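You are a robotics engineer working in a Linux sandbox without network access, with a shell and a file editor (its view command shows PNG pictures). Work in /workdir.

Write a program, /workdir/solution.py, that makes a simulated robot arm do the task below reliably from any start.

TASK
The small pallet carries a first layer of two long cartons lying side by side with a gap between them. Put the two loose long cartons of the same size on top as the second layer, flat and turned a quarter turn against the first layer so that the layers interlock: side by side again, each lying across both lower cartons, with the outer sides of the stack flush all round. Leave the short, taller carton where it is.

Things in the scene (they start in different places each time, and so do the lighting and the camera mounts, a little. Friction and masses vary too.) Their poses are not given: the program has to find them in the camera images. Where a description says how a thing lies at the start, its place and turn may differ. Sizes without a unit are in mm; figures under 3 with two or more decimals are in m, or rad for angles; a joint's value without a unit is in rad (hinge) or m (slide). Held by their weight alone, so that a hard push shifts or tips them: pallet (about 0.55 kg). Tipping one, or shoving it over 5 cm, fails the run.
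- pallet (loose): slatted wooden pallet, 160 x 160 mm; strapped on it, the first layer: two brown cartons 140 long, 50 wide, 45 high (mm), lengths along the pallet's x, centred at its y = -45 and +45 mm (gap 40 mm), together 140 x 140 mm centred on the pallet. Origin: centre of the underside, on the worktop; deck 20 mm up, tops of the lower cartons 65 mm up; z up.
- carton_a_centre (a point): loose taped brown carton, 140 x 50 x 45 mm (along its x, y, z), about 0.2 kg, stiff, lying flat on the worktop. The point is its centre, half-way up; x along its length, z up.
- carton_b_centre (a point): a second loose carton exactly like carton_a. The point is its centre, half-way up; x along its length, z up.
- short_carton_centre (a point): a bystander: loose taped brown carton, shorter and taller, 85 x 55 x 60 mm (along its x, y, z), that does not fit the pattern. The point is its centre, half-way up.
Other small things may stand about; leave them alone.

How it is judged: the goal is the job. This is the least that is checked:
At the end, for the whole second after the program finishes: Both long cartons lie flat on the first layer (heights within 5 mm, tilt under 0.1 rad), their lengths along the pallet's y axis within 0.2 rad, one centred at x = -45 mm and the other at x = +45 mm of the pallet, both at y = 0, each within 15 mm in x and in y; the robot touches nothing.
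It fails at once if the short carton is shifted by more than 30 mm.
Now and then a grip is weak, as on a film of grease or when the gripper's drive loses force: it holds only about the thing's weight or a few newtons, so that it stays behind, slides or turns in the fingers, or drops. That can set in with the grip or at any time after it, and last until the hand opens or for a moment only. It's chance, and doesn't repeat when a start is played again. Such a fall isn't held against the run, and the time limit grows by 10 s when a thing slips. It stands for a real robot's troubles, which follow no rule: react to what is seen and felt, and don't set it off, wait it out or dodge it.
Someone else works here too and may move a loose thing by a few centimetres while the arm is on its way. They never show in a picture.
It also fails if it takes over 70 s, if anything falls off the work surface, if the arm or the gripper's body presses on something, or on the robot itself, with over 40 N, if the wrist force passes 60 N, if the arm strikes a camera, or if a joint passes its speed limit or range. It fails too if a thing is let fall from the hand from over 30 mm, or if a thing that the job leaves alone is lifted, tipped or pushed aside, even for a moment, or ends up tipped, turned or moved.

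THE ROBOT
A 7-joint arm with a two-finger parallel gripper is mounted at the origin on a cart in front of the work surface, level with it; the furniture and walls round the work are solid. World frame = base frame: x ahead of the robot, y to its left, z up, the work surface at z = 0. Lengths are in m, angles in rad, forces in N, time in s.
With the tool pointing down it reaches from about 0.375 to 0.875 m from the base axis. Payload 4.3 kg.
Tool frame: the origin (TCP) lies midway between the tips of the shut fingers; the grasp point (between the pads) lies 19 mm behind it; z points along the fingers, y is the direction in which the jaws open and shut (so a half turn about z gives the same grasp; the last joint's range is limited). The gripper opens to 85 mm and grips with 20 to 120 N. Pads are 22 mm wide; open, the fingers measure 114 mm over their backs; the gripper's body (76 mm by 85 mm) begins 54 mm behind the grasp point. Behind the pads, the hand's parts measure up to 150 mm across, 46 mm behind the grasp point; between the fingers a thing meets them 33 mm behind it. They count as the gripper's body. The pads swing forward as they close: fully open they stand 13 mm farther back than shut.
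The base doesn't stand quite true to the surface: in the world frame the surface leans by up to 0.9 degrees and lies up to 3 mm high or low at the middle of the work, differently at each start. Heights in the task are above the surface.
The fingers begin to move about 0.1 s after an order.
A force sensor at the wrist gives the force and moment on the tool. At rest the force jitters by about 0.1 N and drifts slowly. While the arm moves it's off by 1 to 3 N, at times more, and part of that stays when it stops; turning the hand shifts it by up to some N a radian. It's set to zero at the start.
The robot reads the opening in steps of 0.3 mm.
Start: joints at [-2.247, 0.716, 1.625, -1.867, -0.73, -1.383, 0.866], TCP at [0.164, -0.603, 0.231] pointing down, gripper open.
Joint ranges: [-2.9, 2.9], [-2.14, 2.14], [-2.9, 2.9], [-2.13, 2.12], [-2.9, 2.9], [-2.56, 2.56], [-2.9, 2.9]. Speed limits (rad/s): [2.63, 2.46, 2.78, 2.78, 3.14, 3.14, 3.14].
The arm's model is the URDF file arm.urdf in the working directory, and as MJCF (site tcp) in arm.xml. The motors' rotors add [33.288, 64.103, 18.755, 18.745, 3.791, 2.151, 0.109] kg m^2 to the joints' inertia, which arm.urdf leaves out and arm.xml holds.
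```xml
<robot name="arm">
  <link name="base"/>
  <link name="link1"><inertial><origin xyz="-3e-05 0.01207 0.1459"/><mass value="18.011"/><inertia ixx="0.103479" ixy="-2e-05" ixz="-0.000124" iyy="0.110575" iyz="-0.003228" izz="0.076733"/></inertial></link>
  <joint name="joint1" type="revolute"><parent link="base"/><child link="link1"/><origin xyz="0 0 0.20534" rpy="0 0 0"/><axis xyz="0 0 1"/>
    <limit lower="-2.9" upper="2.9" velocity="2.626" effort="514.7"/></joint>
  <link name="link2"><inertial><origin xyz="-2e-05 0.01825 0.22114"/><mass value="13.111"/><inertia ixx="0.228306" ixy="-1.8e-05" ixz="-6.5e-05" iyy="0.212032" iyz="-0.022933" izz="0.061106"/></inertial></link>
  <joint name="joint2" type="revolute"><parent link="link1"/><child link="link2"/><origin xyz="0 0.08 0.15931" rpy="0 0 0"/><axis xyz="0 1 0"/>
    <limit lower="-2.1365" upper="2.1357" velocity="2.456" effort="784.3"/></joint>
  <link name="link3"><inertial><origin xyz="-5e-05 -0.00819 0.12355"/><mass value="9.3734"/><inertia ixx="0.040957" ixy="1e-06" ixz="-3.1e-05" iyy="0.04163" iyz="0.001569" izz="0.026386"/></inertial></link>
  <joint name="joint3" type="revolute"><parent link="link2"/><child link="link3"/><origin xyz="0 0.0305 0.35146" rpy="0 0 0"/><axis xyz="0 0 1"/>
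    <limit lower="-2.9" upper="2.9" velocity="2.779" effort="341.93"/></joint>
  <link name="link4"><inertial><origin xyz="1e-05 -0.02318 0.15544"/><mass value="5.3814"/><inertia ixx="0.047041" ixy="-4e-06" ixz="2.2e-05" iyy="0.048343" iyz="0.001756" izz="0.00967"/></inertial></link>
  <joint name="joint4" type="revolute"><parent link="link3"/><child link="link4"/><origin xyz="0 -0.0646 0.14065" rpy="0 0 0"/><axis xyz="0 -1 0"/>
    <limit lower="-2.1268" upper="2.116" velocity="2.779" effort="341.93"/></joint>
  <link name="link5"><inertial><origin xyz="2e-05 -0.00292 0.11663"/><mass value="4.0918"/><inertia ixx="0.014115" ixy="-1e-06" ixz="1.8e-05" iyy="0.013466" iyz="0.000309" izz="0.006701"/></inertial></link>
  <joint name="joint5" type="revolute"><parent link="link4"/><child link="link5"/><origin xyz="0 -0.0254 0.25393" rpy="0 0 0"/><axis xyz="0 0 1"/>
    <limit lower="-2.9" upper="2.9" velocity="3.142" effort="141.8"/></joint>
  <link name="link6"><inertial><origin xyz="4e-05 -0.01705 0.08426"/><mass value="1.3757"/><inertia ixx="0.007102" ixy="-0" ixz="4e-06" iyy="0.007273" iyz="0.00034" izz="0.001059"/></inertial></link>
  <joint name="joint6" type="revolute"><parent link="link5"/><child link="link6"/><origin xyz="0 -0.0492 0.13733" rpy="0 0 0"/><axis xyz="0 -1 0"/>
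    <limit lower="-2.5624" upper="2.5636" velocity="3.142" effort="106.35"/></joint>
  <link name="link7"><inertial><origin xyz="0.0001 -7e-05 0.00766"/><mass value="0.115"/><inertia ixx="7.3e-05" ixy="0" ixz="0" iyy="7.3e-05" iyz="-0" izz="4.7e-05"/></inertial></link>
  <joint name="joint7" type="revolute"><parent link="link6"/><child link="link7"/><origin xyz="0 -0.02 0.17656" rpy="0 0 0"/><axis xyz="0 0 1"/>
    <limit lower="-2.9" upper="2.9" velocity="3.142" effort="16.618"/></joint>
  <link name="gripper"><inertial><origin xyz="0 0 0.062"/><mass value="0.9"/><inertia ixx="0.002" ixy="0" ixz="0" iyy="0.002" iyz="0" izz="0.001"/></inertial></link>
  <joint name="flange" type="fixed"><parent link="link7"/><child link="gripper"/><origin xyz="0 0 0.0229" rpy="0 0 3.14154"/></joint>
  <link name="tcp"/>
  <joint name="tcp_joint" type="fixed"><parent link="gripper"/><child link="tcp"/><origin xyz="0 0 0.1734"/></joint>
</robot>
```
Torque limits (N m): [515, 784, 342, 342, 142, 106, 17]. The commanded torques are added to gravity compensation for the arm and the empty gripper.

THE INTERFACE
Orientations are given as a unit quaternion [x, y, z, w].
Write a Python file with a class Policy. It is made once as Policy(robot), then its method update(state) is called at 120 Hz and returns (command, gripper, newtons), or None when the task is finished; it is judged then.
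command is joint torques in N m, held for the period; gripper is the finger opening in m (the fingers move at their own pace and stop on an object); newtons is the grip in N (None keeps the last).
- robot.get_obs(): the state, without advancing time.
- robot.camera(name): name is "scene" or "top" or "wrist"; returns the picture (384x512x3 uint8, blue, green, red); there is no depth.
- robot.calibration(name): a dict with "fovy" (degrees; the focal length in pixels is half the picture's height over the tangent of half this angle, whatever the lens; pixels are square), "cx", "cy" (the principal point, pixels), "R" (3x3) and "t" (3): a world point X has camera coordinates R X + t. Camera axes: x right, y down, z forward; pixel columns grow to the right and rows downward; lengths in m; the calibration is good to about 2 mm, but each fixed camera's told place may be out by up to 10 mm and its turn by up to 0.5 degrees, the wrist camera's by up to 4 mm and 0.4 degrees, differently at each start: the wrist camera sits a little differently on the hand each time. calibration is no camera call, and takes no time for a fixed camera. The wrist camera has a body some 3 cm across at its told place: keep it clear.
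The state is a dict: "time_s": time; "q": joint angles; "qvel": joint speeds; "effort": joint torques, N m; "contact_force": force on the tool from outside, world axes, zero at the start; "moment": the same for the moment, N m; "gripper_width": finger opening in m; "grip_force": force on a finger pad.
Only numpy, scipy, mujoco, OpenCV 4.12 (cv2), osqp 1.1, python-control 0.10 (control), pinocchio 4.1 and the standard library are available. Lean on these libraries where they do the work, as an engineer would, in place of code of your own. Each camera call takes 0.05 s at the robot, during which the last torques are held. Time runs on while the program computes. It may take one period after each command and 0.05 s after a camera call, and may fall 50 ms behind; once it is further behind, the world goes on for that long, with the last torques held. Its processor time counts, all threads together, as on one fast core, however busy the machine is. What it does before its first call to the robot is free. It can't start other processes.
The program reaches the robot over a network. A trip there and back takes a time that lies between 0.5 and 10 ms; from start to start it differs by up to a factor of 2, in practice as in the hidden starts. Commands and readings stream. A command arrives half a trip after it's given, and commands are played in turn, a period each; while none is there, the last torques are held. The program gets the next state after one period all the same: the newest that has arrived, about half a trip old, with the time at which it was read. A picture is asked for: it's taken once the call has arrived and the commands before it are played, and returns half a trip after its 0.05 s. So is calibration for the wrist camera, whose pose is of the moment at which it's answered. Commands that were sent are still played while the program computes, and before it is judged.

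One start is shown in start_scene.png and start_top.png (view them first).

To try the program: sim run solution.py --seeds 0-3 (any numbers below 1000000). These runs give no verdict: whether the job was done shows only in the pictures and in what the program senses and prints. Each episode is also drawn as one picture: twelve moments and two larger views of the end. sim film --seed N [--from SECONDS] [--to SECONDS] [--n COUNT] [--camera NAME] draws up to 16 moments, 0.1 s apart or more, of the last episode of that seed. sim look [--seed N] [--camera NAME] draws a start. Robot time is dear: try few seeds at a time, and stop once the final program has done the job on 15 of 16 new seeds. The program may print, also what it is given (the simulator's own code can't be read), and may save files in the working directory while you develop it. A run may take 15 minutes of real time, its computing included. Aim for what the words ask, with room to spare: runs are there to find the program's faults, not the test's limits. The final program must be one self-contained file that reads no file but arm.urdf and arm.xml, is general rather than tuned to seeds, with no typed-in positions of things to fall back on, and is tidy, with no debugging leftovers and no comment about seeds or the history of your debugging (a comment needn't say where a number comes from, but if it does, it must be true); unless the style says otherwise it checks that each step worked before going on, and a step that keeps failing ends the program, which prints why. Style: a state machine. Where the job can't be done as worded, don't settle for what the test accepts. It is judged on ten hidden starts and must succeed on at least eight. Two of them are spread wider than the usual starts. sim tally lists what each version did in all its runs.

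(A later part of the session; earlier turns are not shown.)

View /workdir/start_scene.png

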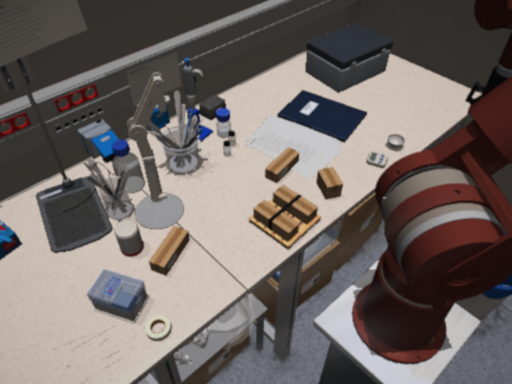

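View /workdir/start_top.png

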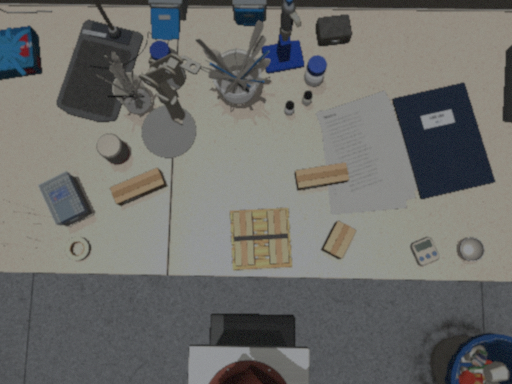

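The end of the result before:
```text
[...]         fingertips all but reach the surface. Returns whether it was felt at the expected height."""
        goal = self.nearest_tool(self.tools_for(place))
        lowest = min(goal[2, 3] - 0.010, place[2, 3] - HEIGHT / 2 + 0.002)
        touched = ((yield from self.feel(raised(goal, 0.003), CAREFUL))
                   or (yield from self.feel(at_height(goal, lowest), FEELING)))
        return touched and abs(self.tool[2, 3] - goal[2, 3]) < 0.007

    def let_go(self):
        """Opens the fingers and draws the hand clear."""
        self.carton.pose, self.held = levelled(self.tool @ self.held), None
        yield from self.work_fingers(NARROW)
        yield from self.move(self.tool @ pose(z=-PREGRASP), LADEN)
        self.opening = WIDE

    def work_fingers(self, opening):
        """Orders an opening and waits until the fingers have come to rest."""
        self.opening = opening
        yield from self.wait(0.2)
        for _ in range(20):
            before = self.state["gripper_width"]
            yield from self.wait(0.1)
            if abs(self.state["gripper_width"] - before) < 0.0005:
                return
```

```bash
cd /workdir && sim run solution.py --seeds 2000-2003; cat dev/ends.py; python dev/ends.py 2000 2001 2002 2003
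```

```text
seed 2000: ran (39.66 s, 1.93 s of it while the program computed)
  peaks (forces smoothed over 0.04 s; joint_speed as a share of its limit): {'wrist_N': 30.74, 'joint_speed': 0.64}; upsets: ['carton_a was moved 18 mm at 1.3 s']
  printed:
    21.6 s, LIFT: the carton slipped out of the fingers
    38.4 s: done, the cartons are seen at x = [-45.4  45.8], y = [-0.4 -0.7], z = [85.2 86.6] mm of the pallet
seed 2001: ran (30.86 s, 1.72 s of it while the program computed)
  peaks (forces smoothed over 0.04 s; joint_speed as a share of its limit): {'wrist_N': 26.35, 'joint_speed': 0.64}
  printed:
    29.6 s: done, the cartons are seen at x = [-45.   44.5], y = [ 0.1 -0.2], z = [86.5 85.9] mm of the pallet
seed 2002: ran (31.37 s, 1.7 s of it while the program computed)
  peaks (forces smoothed over 0.04 s; joint_speed as a share of its limit): {'wrist_N': 22.93, 'joint_speed': 0.64}
  printed:
    30.1 s: done, the cartons are seen at x = [-45.2  45.9], y = [-0.2 -0.2], z = [85.5 85.6] mm of the pallet
seed 2003: ran (32.37 s, 1.57 s of it while the program computed)
  peaks (forces smoothed over 0.04 s; joint_speed as a share of its limit): {'wrist_N': 26.84, 'joint_speed': 0.65}
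  printed:
    31.1 s: done, the cartons are seen at x = [ 45.3 -45.5], y = [0.5 1. ], z = [85.2 88.5] mm of the pallet
seed 2000 drawn, picture: /workdir/pics/film_45_2000.png
seed 2001 drawn, picture: /workdir/pics/film_45_2001.png
seed 2002 drawn, picture: /workdir/pics/film_45_2002.png
seed 2003 drawn, picture: /workdir/pics/film_45_2003.png
4 run
import sys,glob,cv2,numpy as np,os
I=[]
for s in sys.argv[1:]:
    im=cv2.imread(max(glob.glob(f'pics/film_*_{s}.png'),key=os.path.getmtime))[675:];im=cv2.resize(im,None,fx=.8,fy=.8,interpolation=cv2.INTER_AREA);cv2.putText(im,s,(10,45),0,.9,(0,0,255),2);I.append(im)
I+=[0*I[0]]*(len(I)%2);cv2.imwrite('/tmp/m.png',np.vstack([np.hstack(I[i:i+2]) for i in range(0,len(I),2)]))
```

View /tmp/m.png

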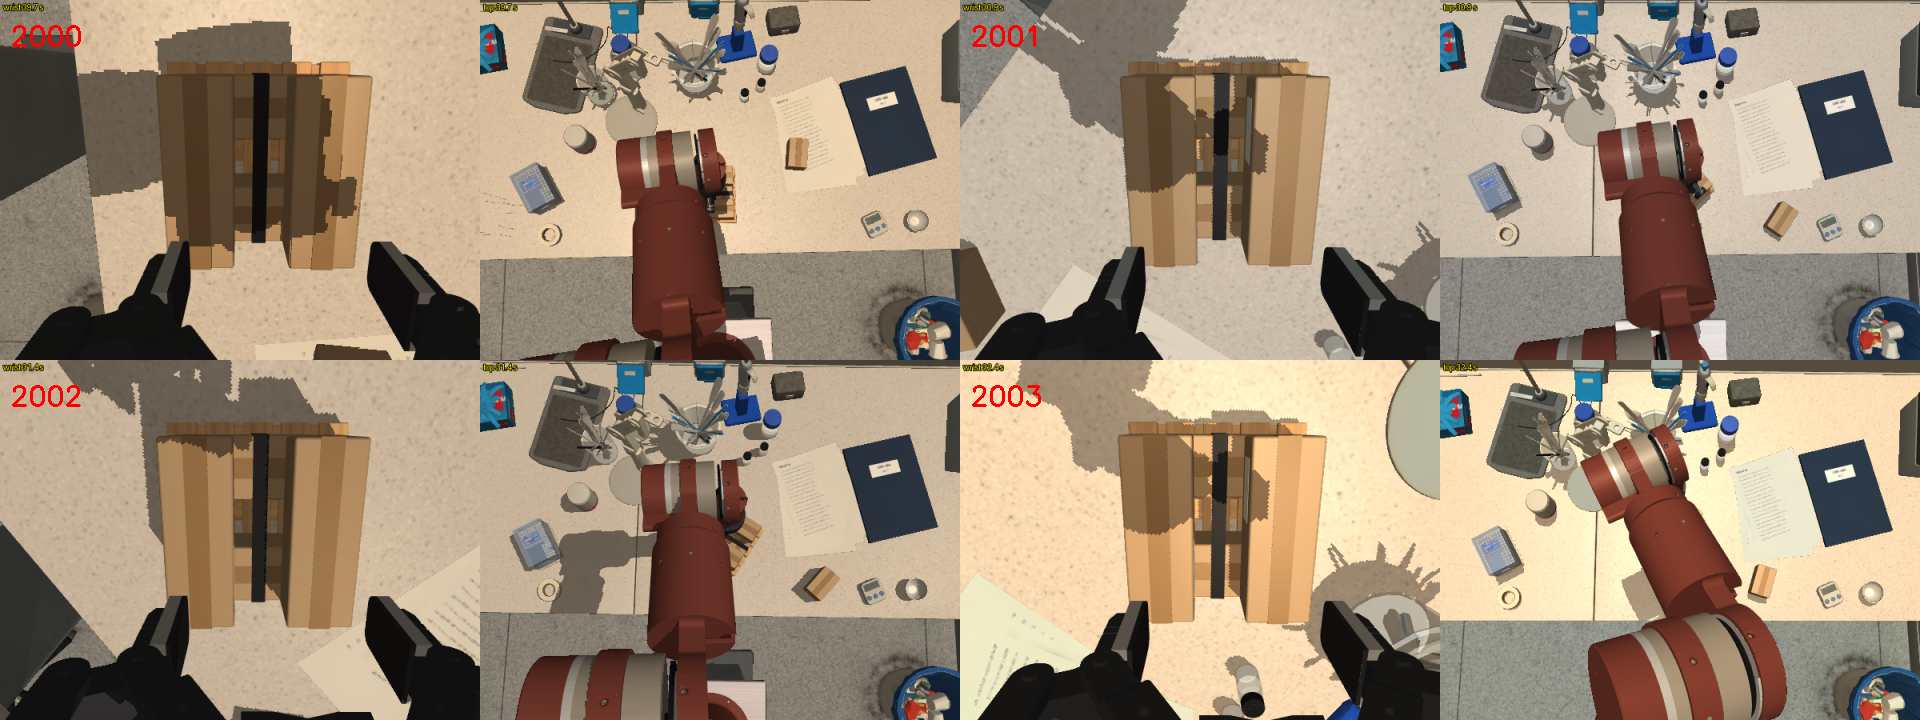

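```bash
cd /workdir && sim run solution.py --seeds 2004-2007; python dev/ends.py 2004 2005 2006 2007
```

View /tmp/m.png

```text
seed 2004: ran (31.47 s, 1.42 s of it while the program computed)
  peaks (forces smoothed over 0.04 s; joint_speed as a share of its limit): {'wrist_N': 24.97, 'joint_speed': 0.65}; upsets: ['carton_a was moved 35 mm at 1.7 s']
  printed:
    30.2 s: done, the cartons are seen at x = [ 45.9 -44.6], y = [ 0.4 -0.4], z = [84.  84.2] mm of the pallet
seed 2005: ran (31.32 s, 1.61 s of it while the program computed)
  peaks (forces smoothed over 0.04 s; joint_speed as a share of its limit): {'wrist_N': 27.91, 'joint_speed': 0.65}; upsets: ['carton_a was moved 27 mm at 3.9 s']
  printed:
    30.0 s: done, the cartons are seen at x = [ 45.  -45.6], y = [0.4 0.3], z = [86.7 87.3] mm of the pallet
seed 2006: ran (31.99 s, 1.47 s of it while the program computed)
  peaks (forces smoothed over 0.04 s; joint_speed as a share of its limit): {'wrist_N': 21.74, 'joint_speed': 0.64}; upsets: ['carton_a was moved 24 mm at 16.3 s']
  printed:
    30.7 s: done, the cartons are seen at x = [-44.8  45.3], y = [-0.4 -0.2], z = [87.7 88.7] mm of the pallet
seed 2007: ran (30.72 s, 1.53 s of it while the program computed)
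  peaks (forces smoothed over 0.04 s; joint_speed as a share of its limit): {'wrist_N': 23.51, 'joint_speed': 0.65}; upsets: ['carton_a was moved 34 mm at 15.3 s']
  printed:
    29.4 s: done, the cartons are seen at x = [-45.2  45.2], y = [-0.3 -0.5], z = [86.5 88. ] mm of the pallet
seed 2004 drawn, picture: /workdir/pics/film_49_2004.png
seed 2005 drawn, picture: /workdir/pics/film_49_2005.png
seed 2006 drawn, picture: /workdir/pics/film_49_2006.png
seed 2007 drawn, picture: /workdir/pics/film_49_2007.png
4 run
```

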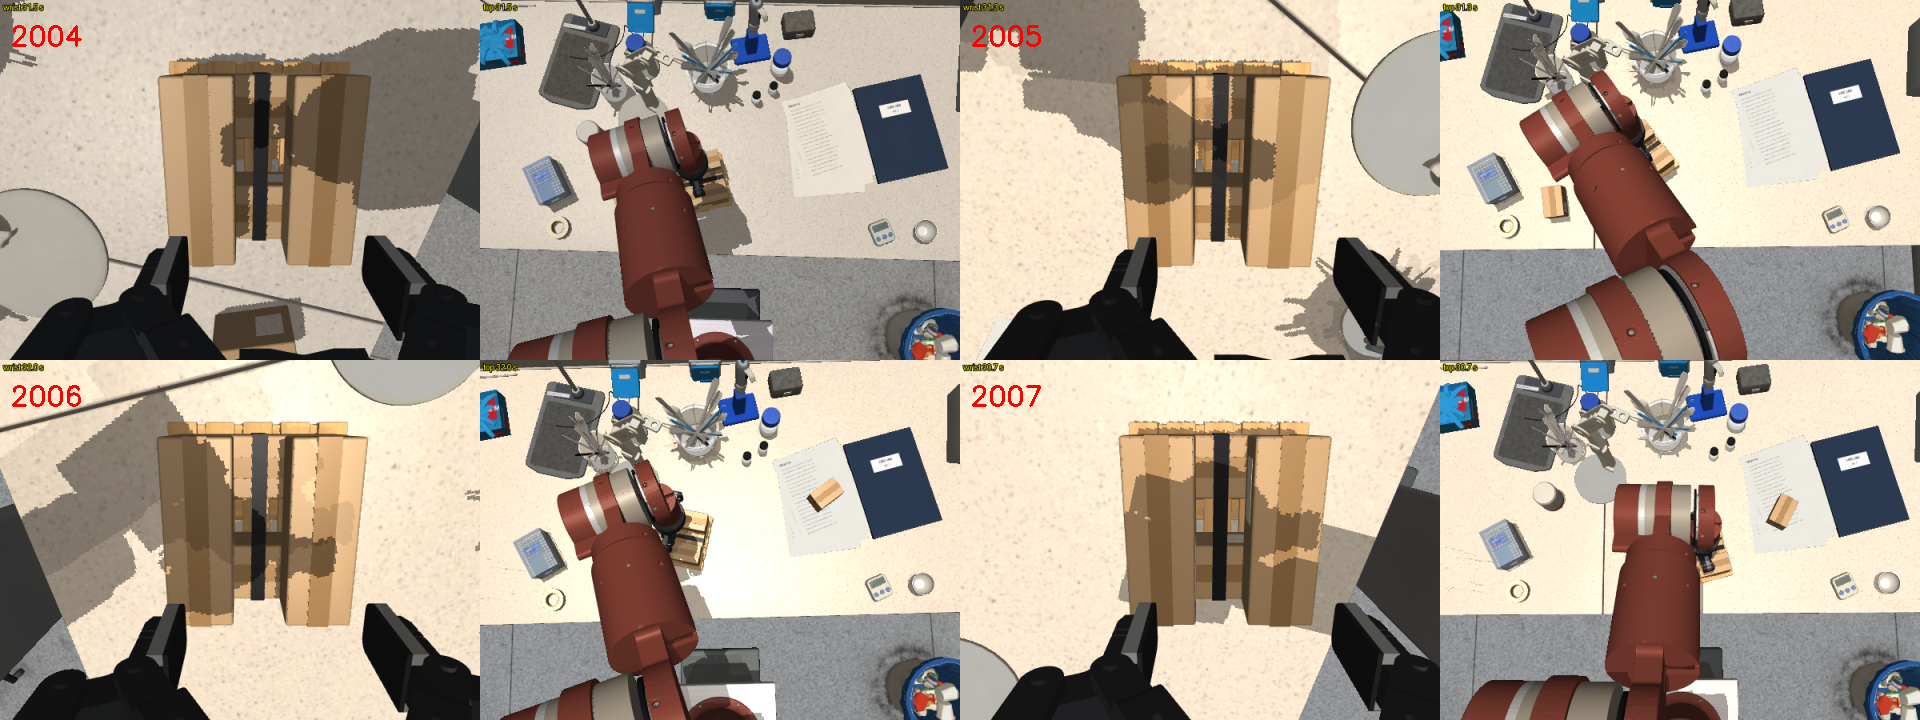

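```bash
cd /workdir && sim run solution.py --seeds 2008-2011; python dev/ends.py 2008 2009 2010 2011
```

View /tmp/m.png

```text
seed 2008: ran (33.39 s, 1.69 s of it while the program computed)
  peaks (forces smoothed over 0.04 s; joint_speed as a share of its limit): {'wrist_N': 25.36, 'joint_speed': 0.65}
  printed:
    32.1 s: done, the cartons are seen at x = [ 45.7 -45.7], y = [-0.7  0.7], z = [84.7 86.1] mm of the pallet
seed 2009: ran (31.65 s, 1.67 s of it while the program computed)
  peaks (forces smoothed over 0.04 s; joint_speed as a share of its limit): {'wrist_N': 23.03, 'joint_speed': 0.64}; upsets: ['carton_a was moved 31 mm at 1.8 s']
  printed:
    30.4 s: done, the cartons are seen at x = [-45.2  45.1], y = [ 0.1 -0.2], z = [86.1 87.6] mm of the pallet
seed 2010: ran (31.67 s, 1.63 s of it while the program computed)
  peaks (forces smoothed over 0.04 s; joint_speed as a share of its limit): {'wrist_N': 24.36, 'joint_speed': 0.65}
  printed:
    30.4 s: done, the cartons are seen at x = [-45.1  45.9], y = [-0.4  0.1], z = [86.2 87.2] mm of the pallet
seed 2011: ran (31.62 s, 1.96 s of it while the program computed)
  peaks (forces smoothed over 0.04 s; joint_speed as a share of its limit): {'wrist_N': 21.29, 'joint_speed': 0.64}; upsets: ['carton_a was moved 30 mm at 2.2 s']
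  printed:
    30.3 s: done, the cartons are seen at x = [-45.6  45.4], y = [-0.2  0.1], z = [84.4 88.7] mm of the pallet
seed 2008 drawn, picture: /workdir/pics/film_53_2008.png
seed 2009 drawn, picture: /workdir/pics/film_53_2009.png
seed 2010 drawn, picture: /workdir/pics/film_53_2010.png
seed 2011 drawn, picture: /workdir/pics/film_53_2011.png
4 run
```

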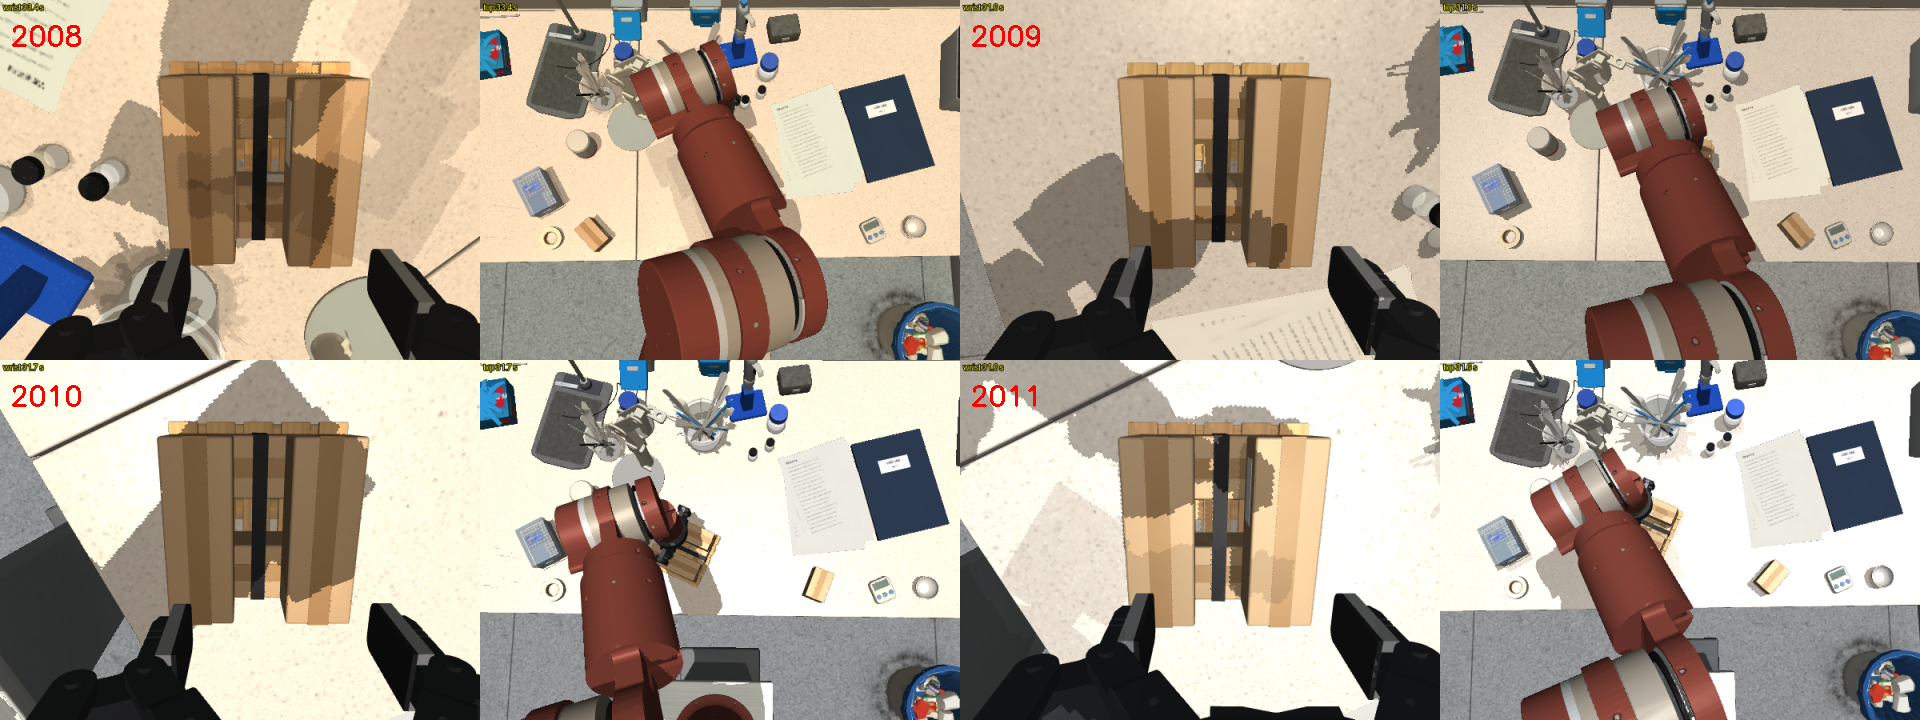

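```bash
cd /workdir && sim run solution.py --seeds 2012-2015; python dev/ends.py 2012 2013 2014 2015; sim tally | tail -40
```

View /tmp/m.png

```text
seed 2012: ran (31.23 s, 1.48 s of it while the program computed)
  peaks (forces smoothed over 0.04 s; joint_speed as a share of its limit): {'wrist_N': 24.01, 'joint_speed': 0.59}
  printed:
    29.9 s: done, the cartons are seen at x = [-45.9  44.6], y = [-0.2  0.4], z = [83.3 83.4] mm of the pallet
seed 2013: ran (31.15 s, 1.48 s of it while the program computed)
  peaks (forces smoothed over 0.04 s; joint_speed as a share of its limit): {'wrist_N': 21.55, 'joint_speed': 0.64}; upsets: ['carton_a was moved 24 mm at 1.8 s']
  printed:
    29.9 s: done, the cartons are seen at x = [-45.1  45.2], y = [0.  0.9], z = [86.9 84.9] mm of the pallet
seed 2014: ran (31.93 s, 1.55 s of it while the program computed)
  peaks (forces smoothed over 0.04 s; joint_speed as a share of its limit): {'wrist_N': 23.4, 'joint_speed': 0.64}; upsets: ['carton_a was moved 28 mm at 1.6 s']
  printed:
    30.6 s: done, the cartons are seen at x = [-45.6  45.1], y = [-0.3  0.3], z = [85.5 84. ] mm of the pallet
seed 2015: ran (31.31 s, 1.54 s of it while the program computed)
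  peaks (forces smoothed over 0.04 s; joint_speed as a share of its limit): {'wrist_N': 28.52, 'joint_speed': 0.64}; upsets: ['carton_a was moved 31 mm at 1.3 s']
  printed:
    30.0 s: done, the cartons are seen at x = [ 45.3 -46.2], y = [0.3 0.5], z = [85.6 86.4] mm of the pallet
seed 2012 drawn, picture: /workdir/pics/film_57_2012.png
seed 2013 drawn, picture: /workdir/pics/film_57_2013.png
seed 2014 drawn, picture: /workdir/pics/film_57_2014.png
seed 2015 drawn, picture: /workdir/pics/film_57_2015.png
4 run
versions 1-1: 1 runs
version 2, dev/collect.py: 3 runs, on seeds 0,4,23; peak wrist force 1 N, highest fall 0 mm, largest shift of a thing to be left alone 0 mm
version 3, dev/debug.py: 1 runs, on seeds 0; peak wrist force 44 N, highest fall 0 mm, largest shift of a thing to be left alone 0 mm
version 4, dev/debug.py: 4 runs, on seeds 4-5,23,26; peak wrist force 32 N, highest fall 0 mm, largest shift of a thing to be left alone 0 mm
version 5, dev/debug.py: 3 runs, on seeds 22-23,45; peak wrist force 2 N, highest fall 0 mm, largest shift of a thing to be left alone 0 mm
version 6, dev/debug.py: 2 runs, on seeds 1,23; peak wrist force 25 N, highest fall 0 mm, largest shift of a thing to be left alone 0 mm
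version 7, dev/debug.py: 4 runs, on seeds 1,95,111,199; peak wrist force 26 N, highest fall 70 mm, largest shift of a thing to be left alone 0 mm
version 8, dev/debug.py: 1 runs, on seeds 2; peak wrist force 19 N, highest fall 3 mm, largest shift of a thing to be left alone 0 mm
version 9, dev/debug.py: 2 runs, on seeds 2-3; peak wrist force 29 N, highest fall 734 mm, largest shift of a thing to be left alone 0 mm
version 10, solution.py: 17 runs, on seeds 1,1000-1015; peak wrist force 32 N, highest fall 26 mm, largest shift of a thing to be left alone 0 mm
version 11, dev/debug.py: 1 runs, on seeds 7; peak wrist force 23 N, highest fall 4 mm, largest shift of a thing to be left alone 0 mm
version 12, dev/debug.py: 1 runs, on seeds 1015; peak wrist force 24 N, highest fall 48 mm, largest shift of a thing to be left alone 0 mm
version 13, solution.py as it stands: 17 runs, on seeds 1015,2000-2015; peak wrist force 31 N, highest fall 0 mm, largest shift of a thing to be left alone 0 mm
```

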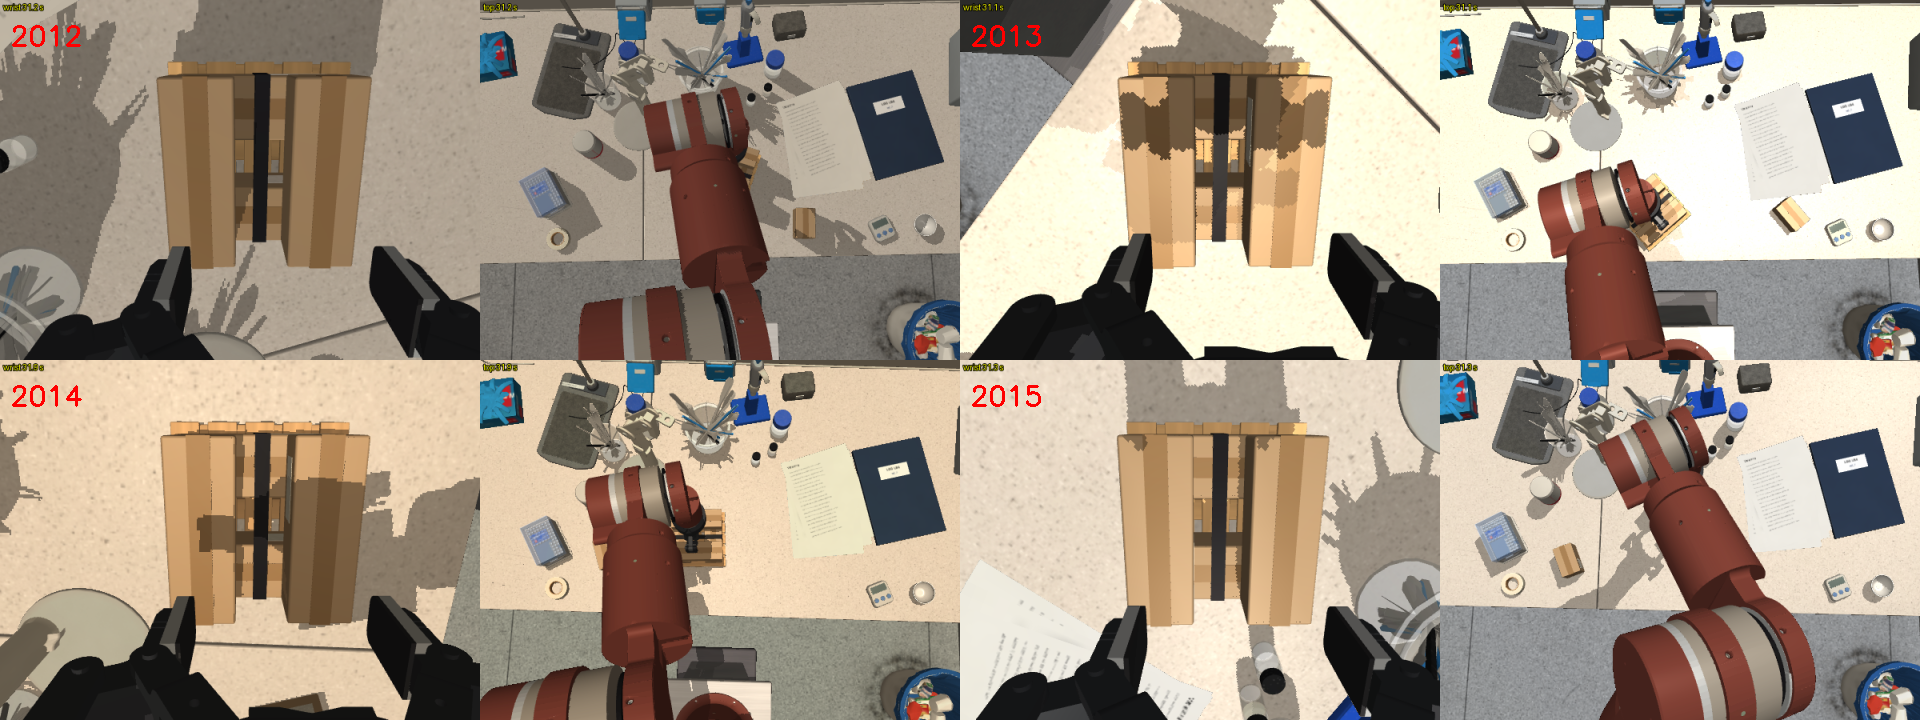

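```bash
cd /workdir && sim film --seed 2000 --from 20.5 --to 24 --n 12 --camera wrist
```

```text
picture: /workdir/pics/part_3_2000.png
```

View /workdir/pics/part_3_2000.png

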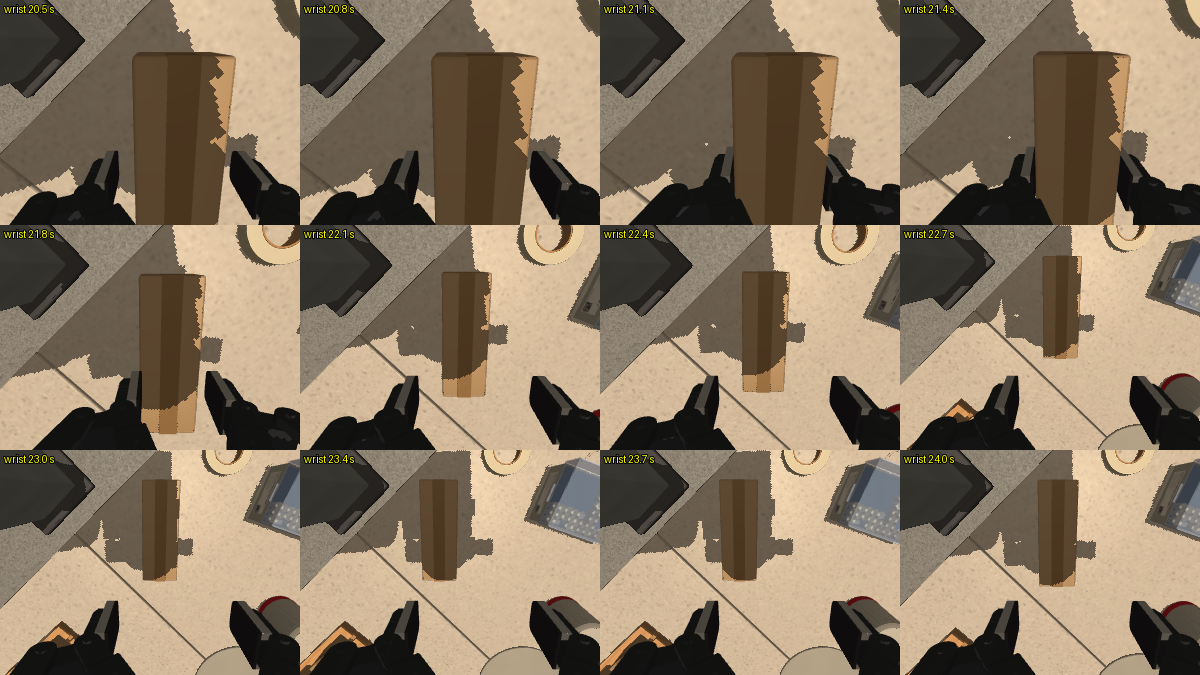

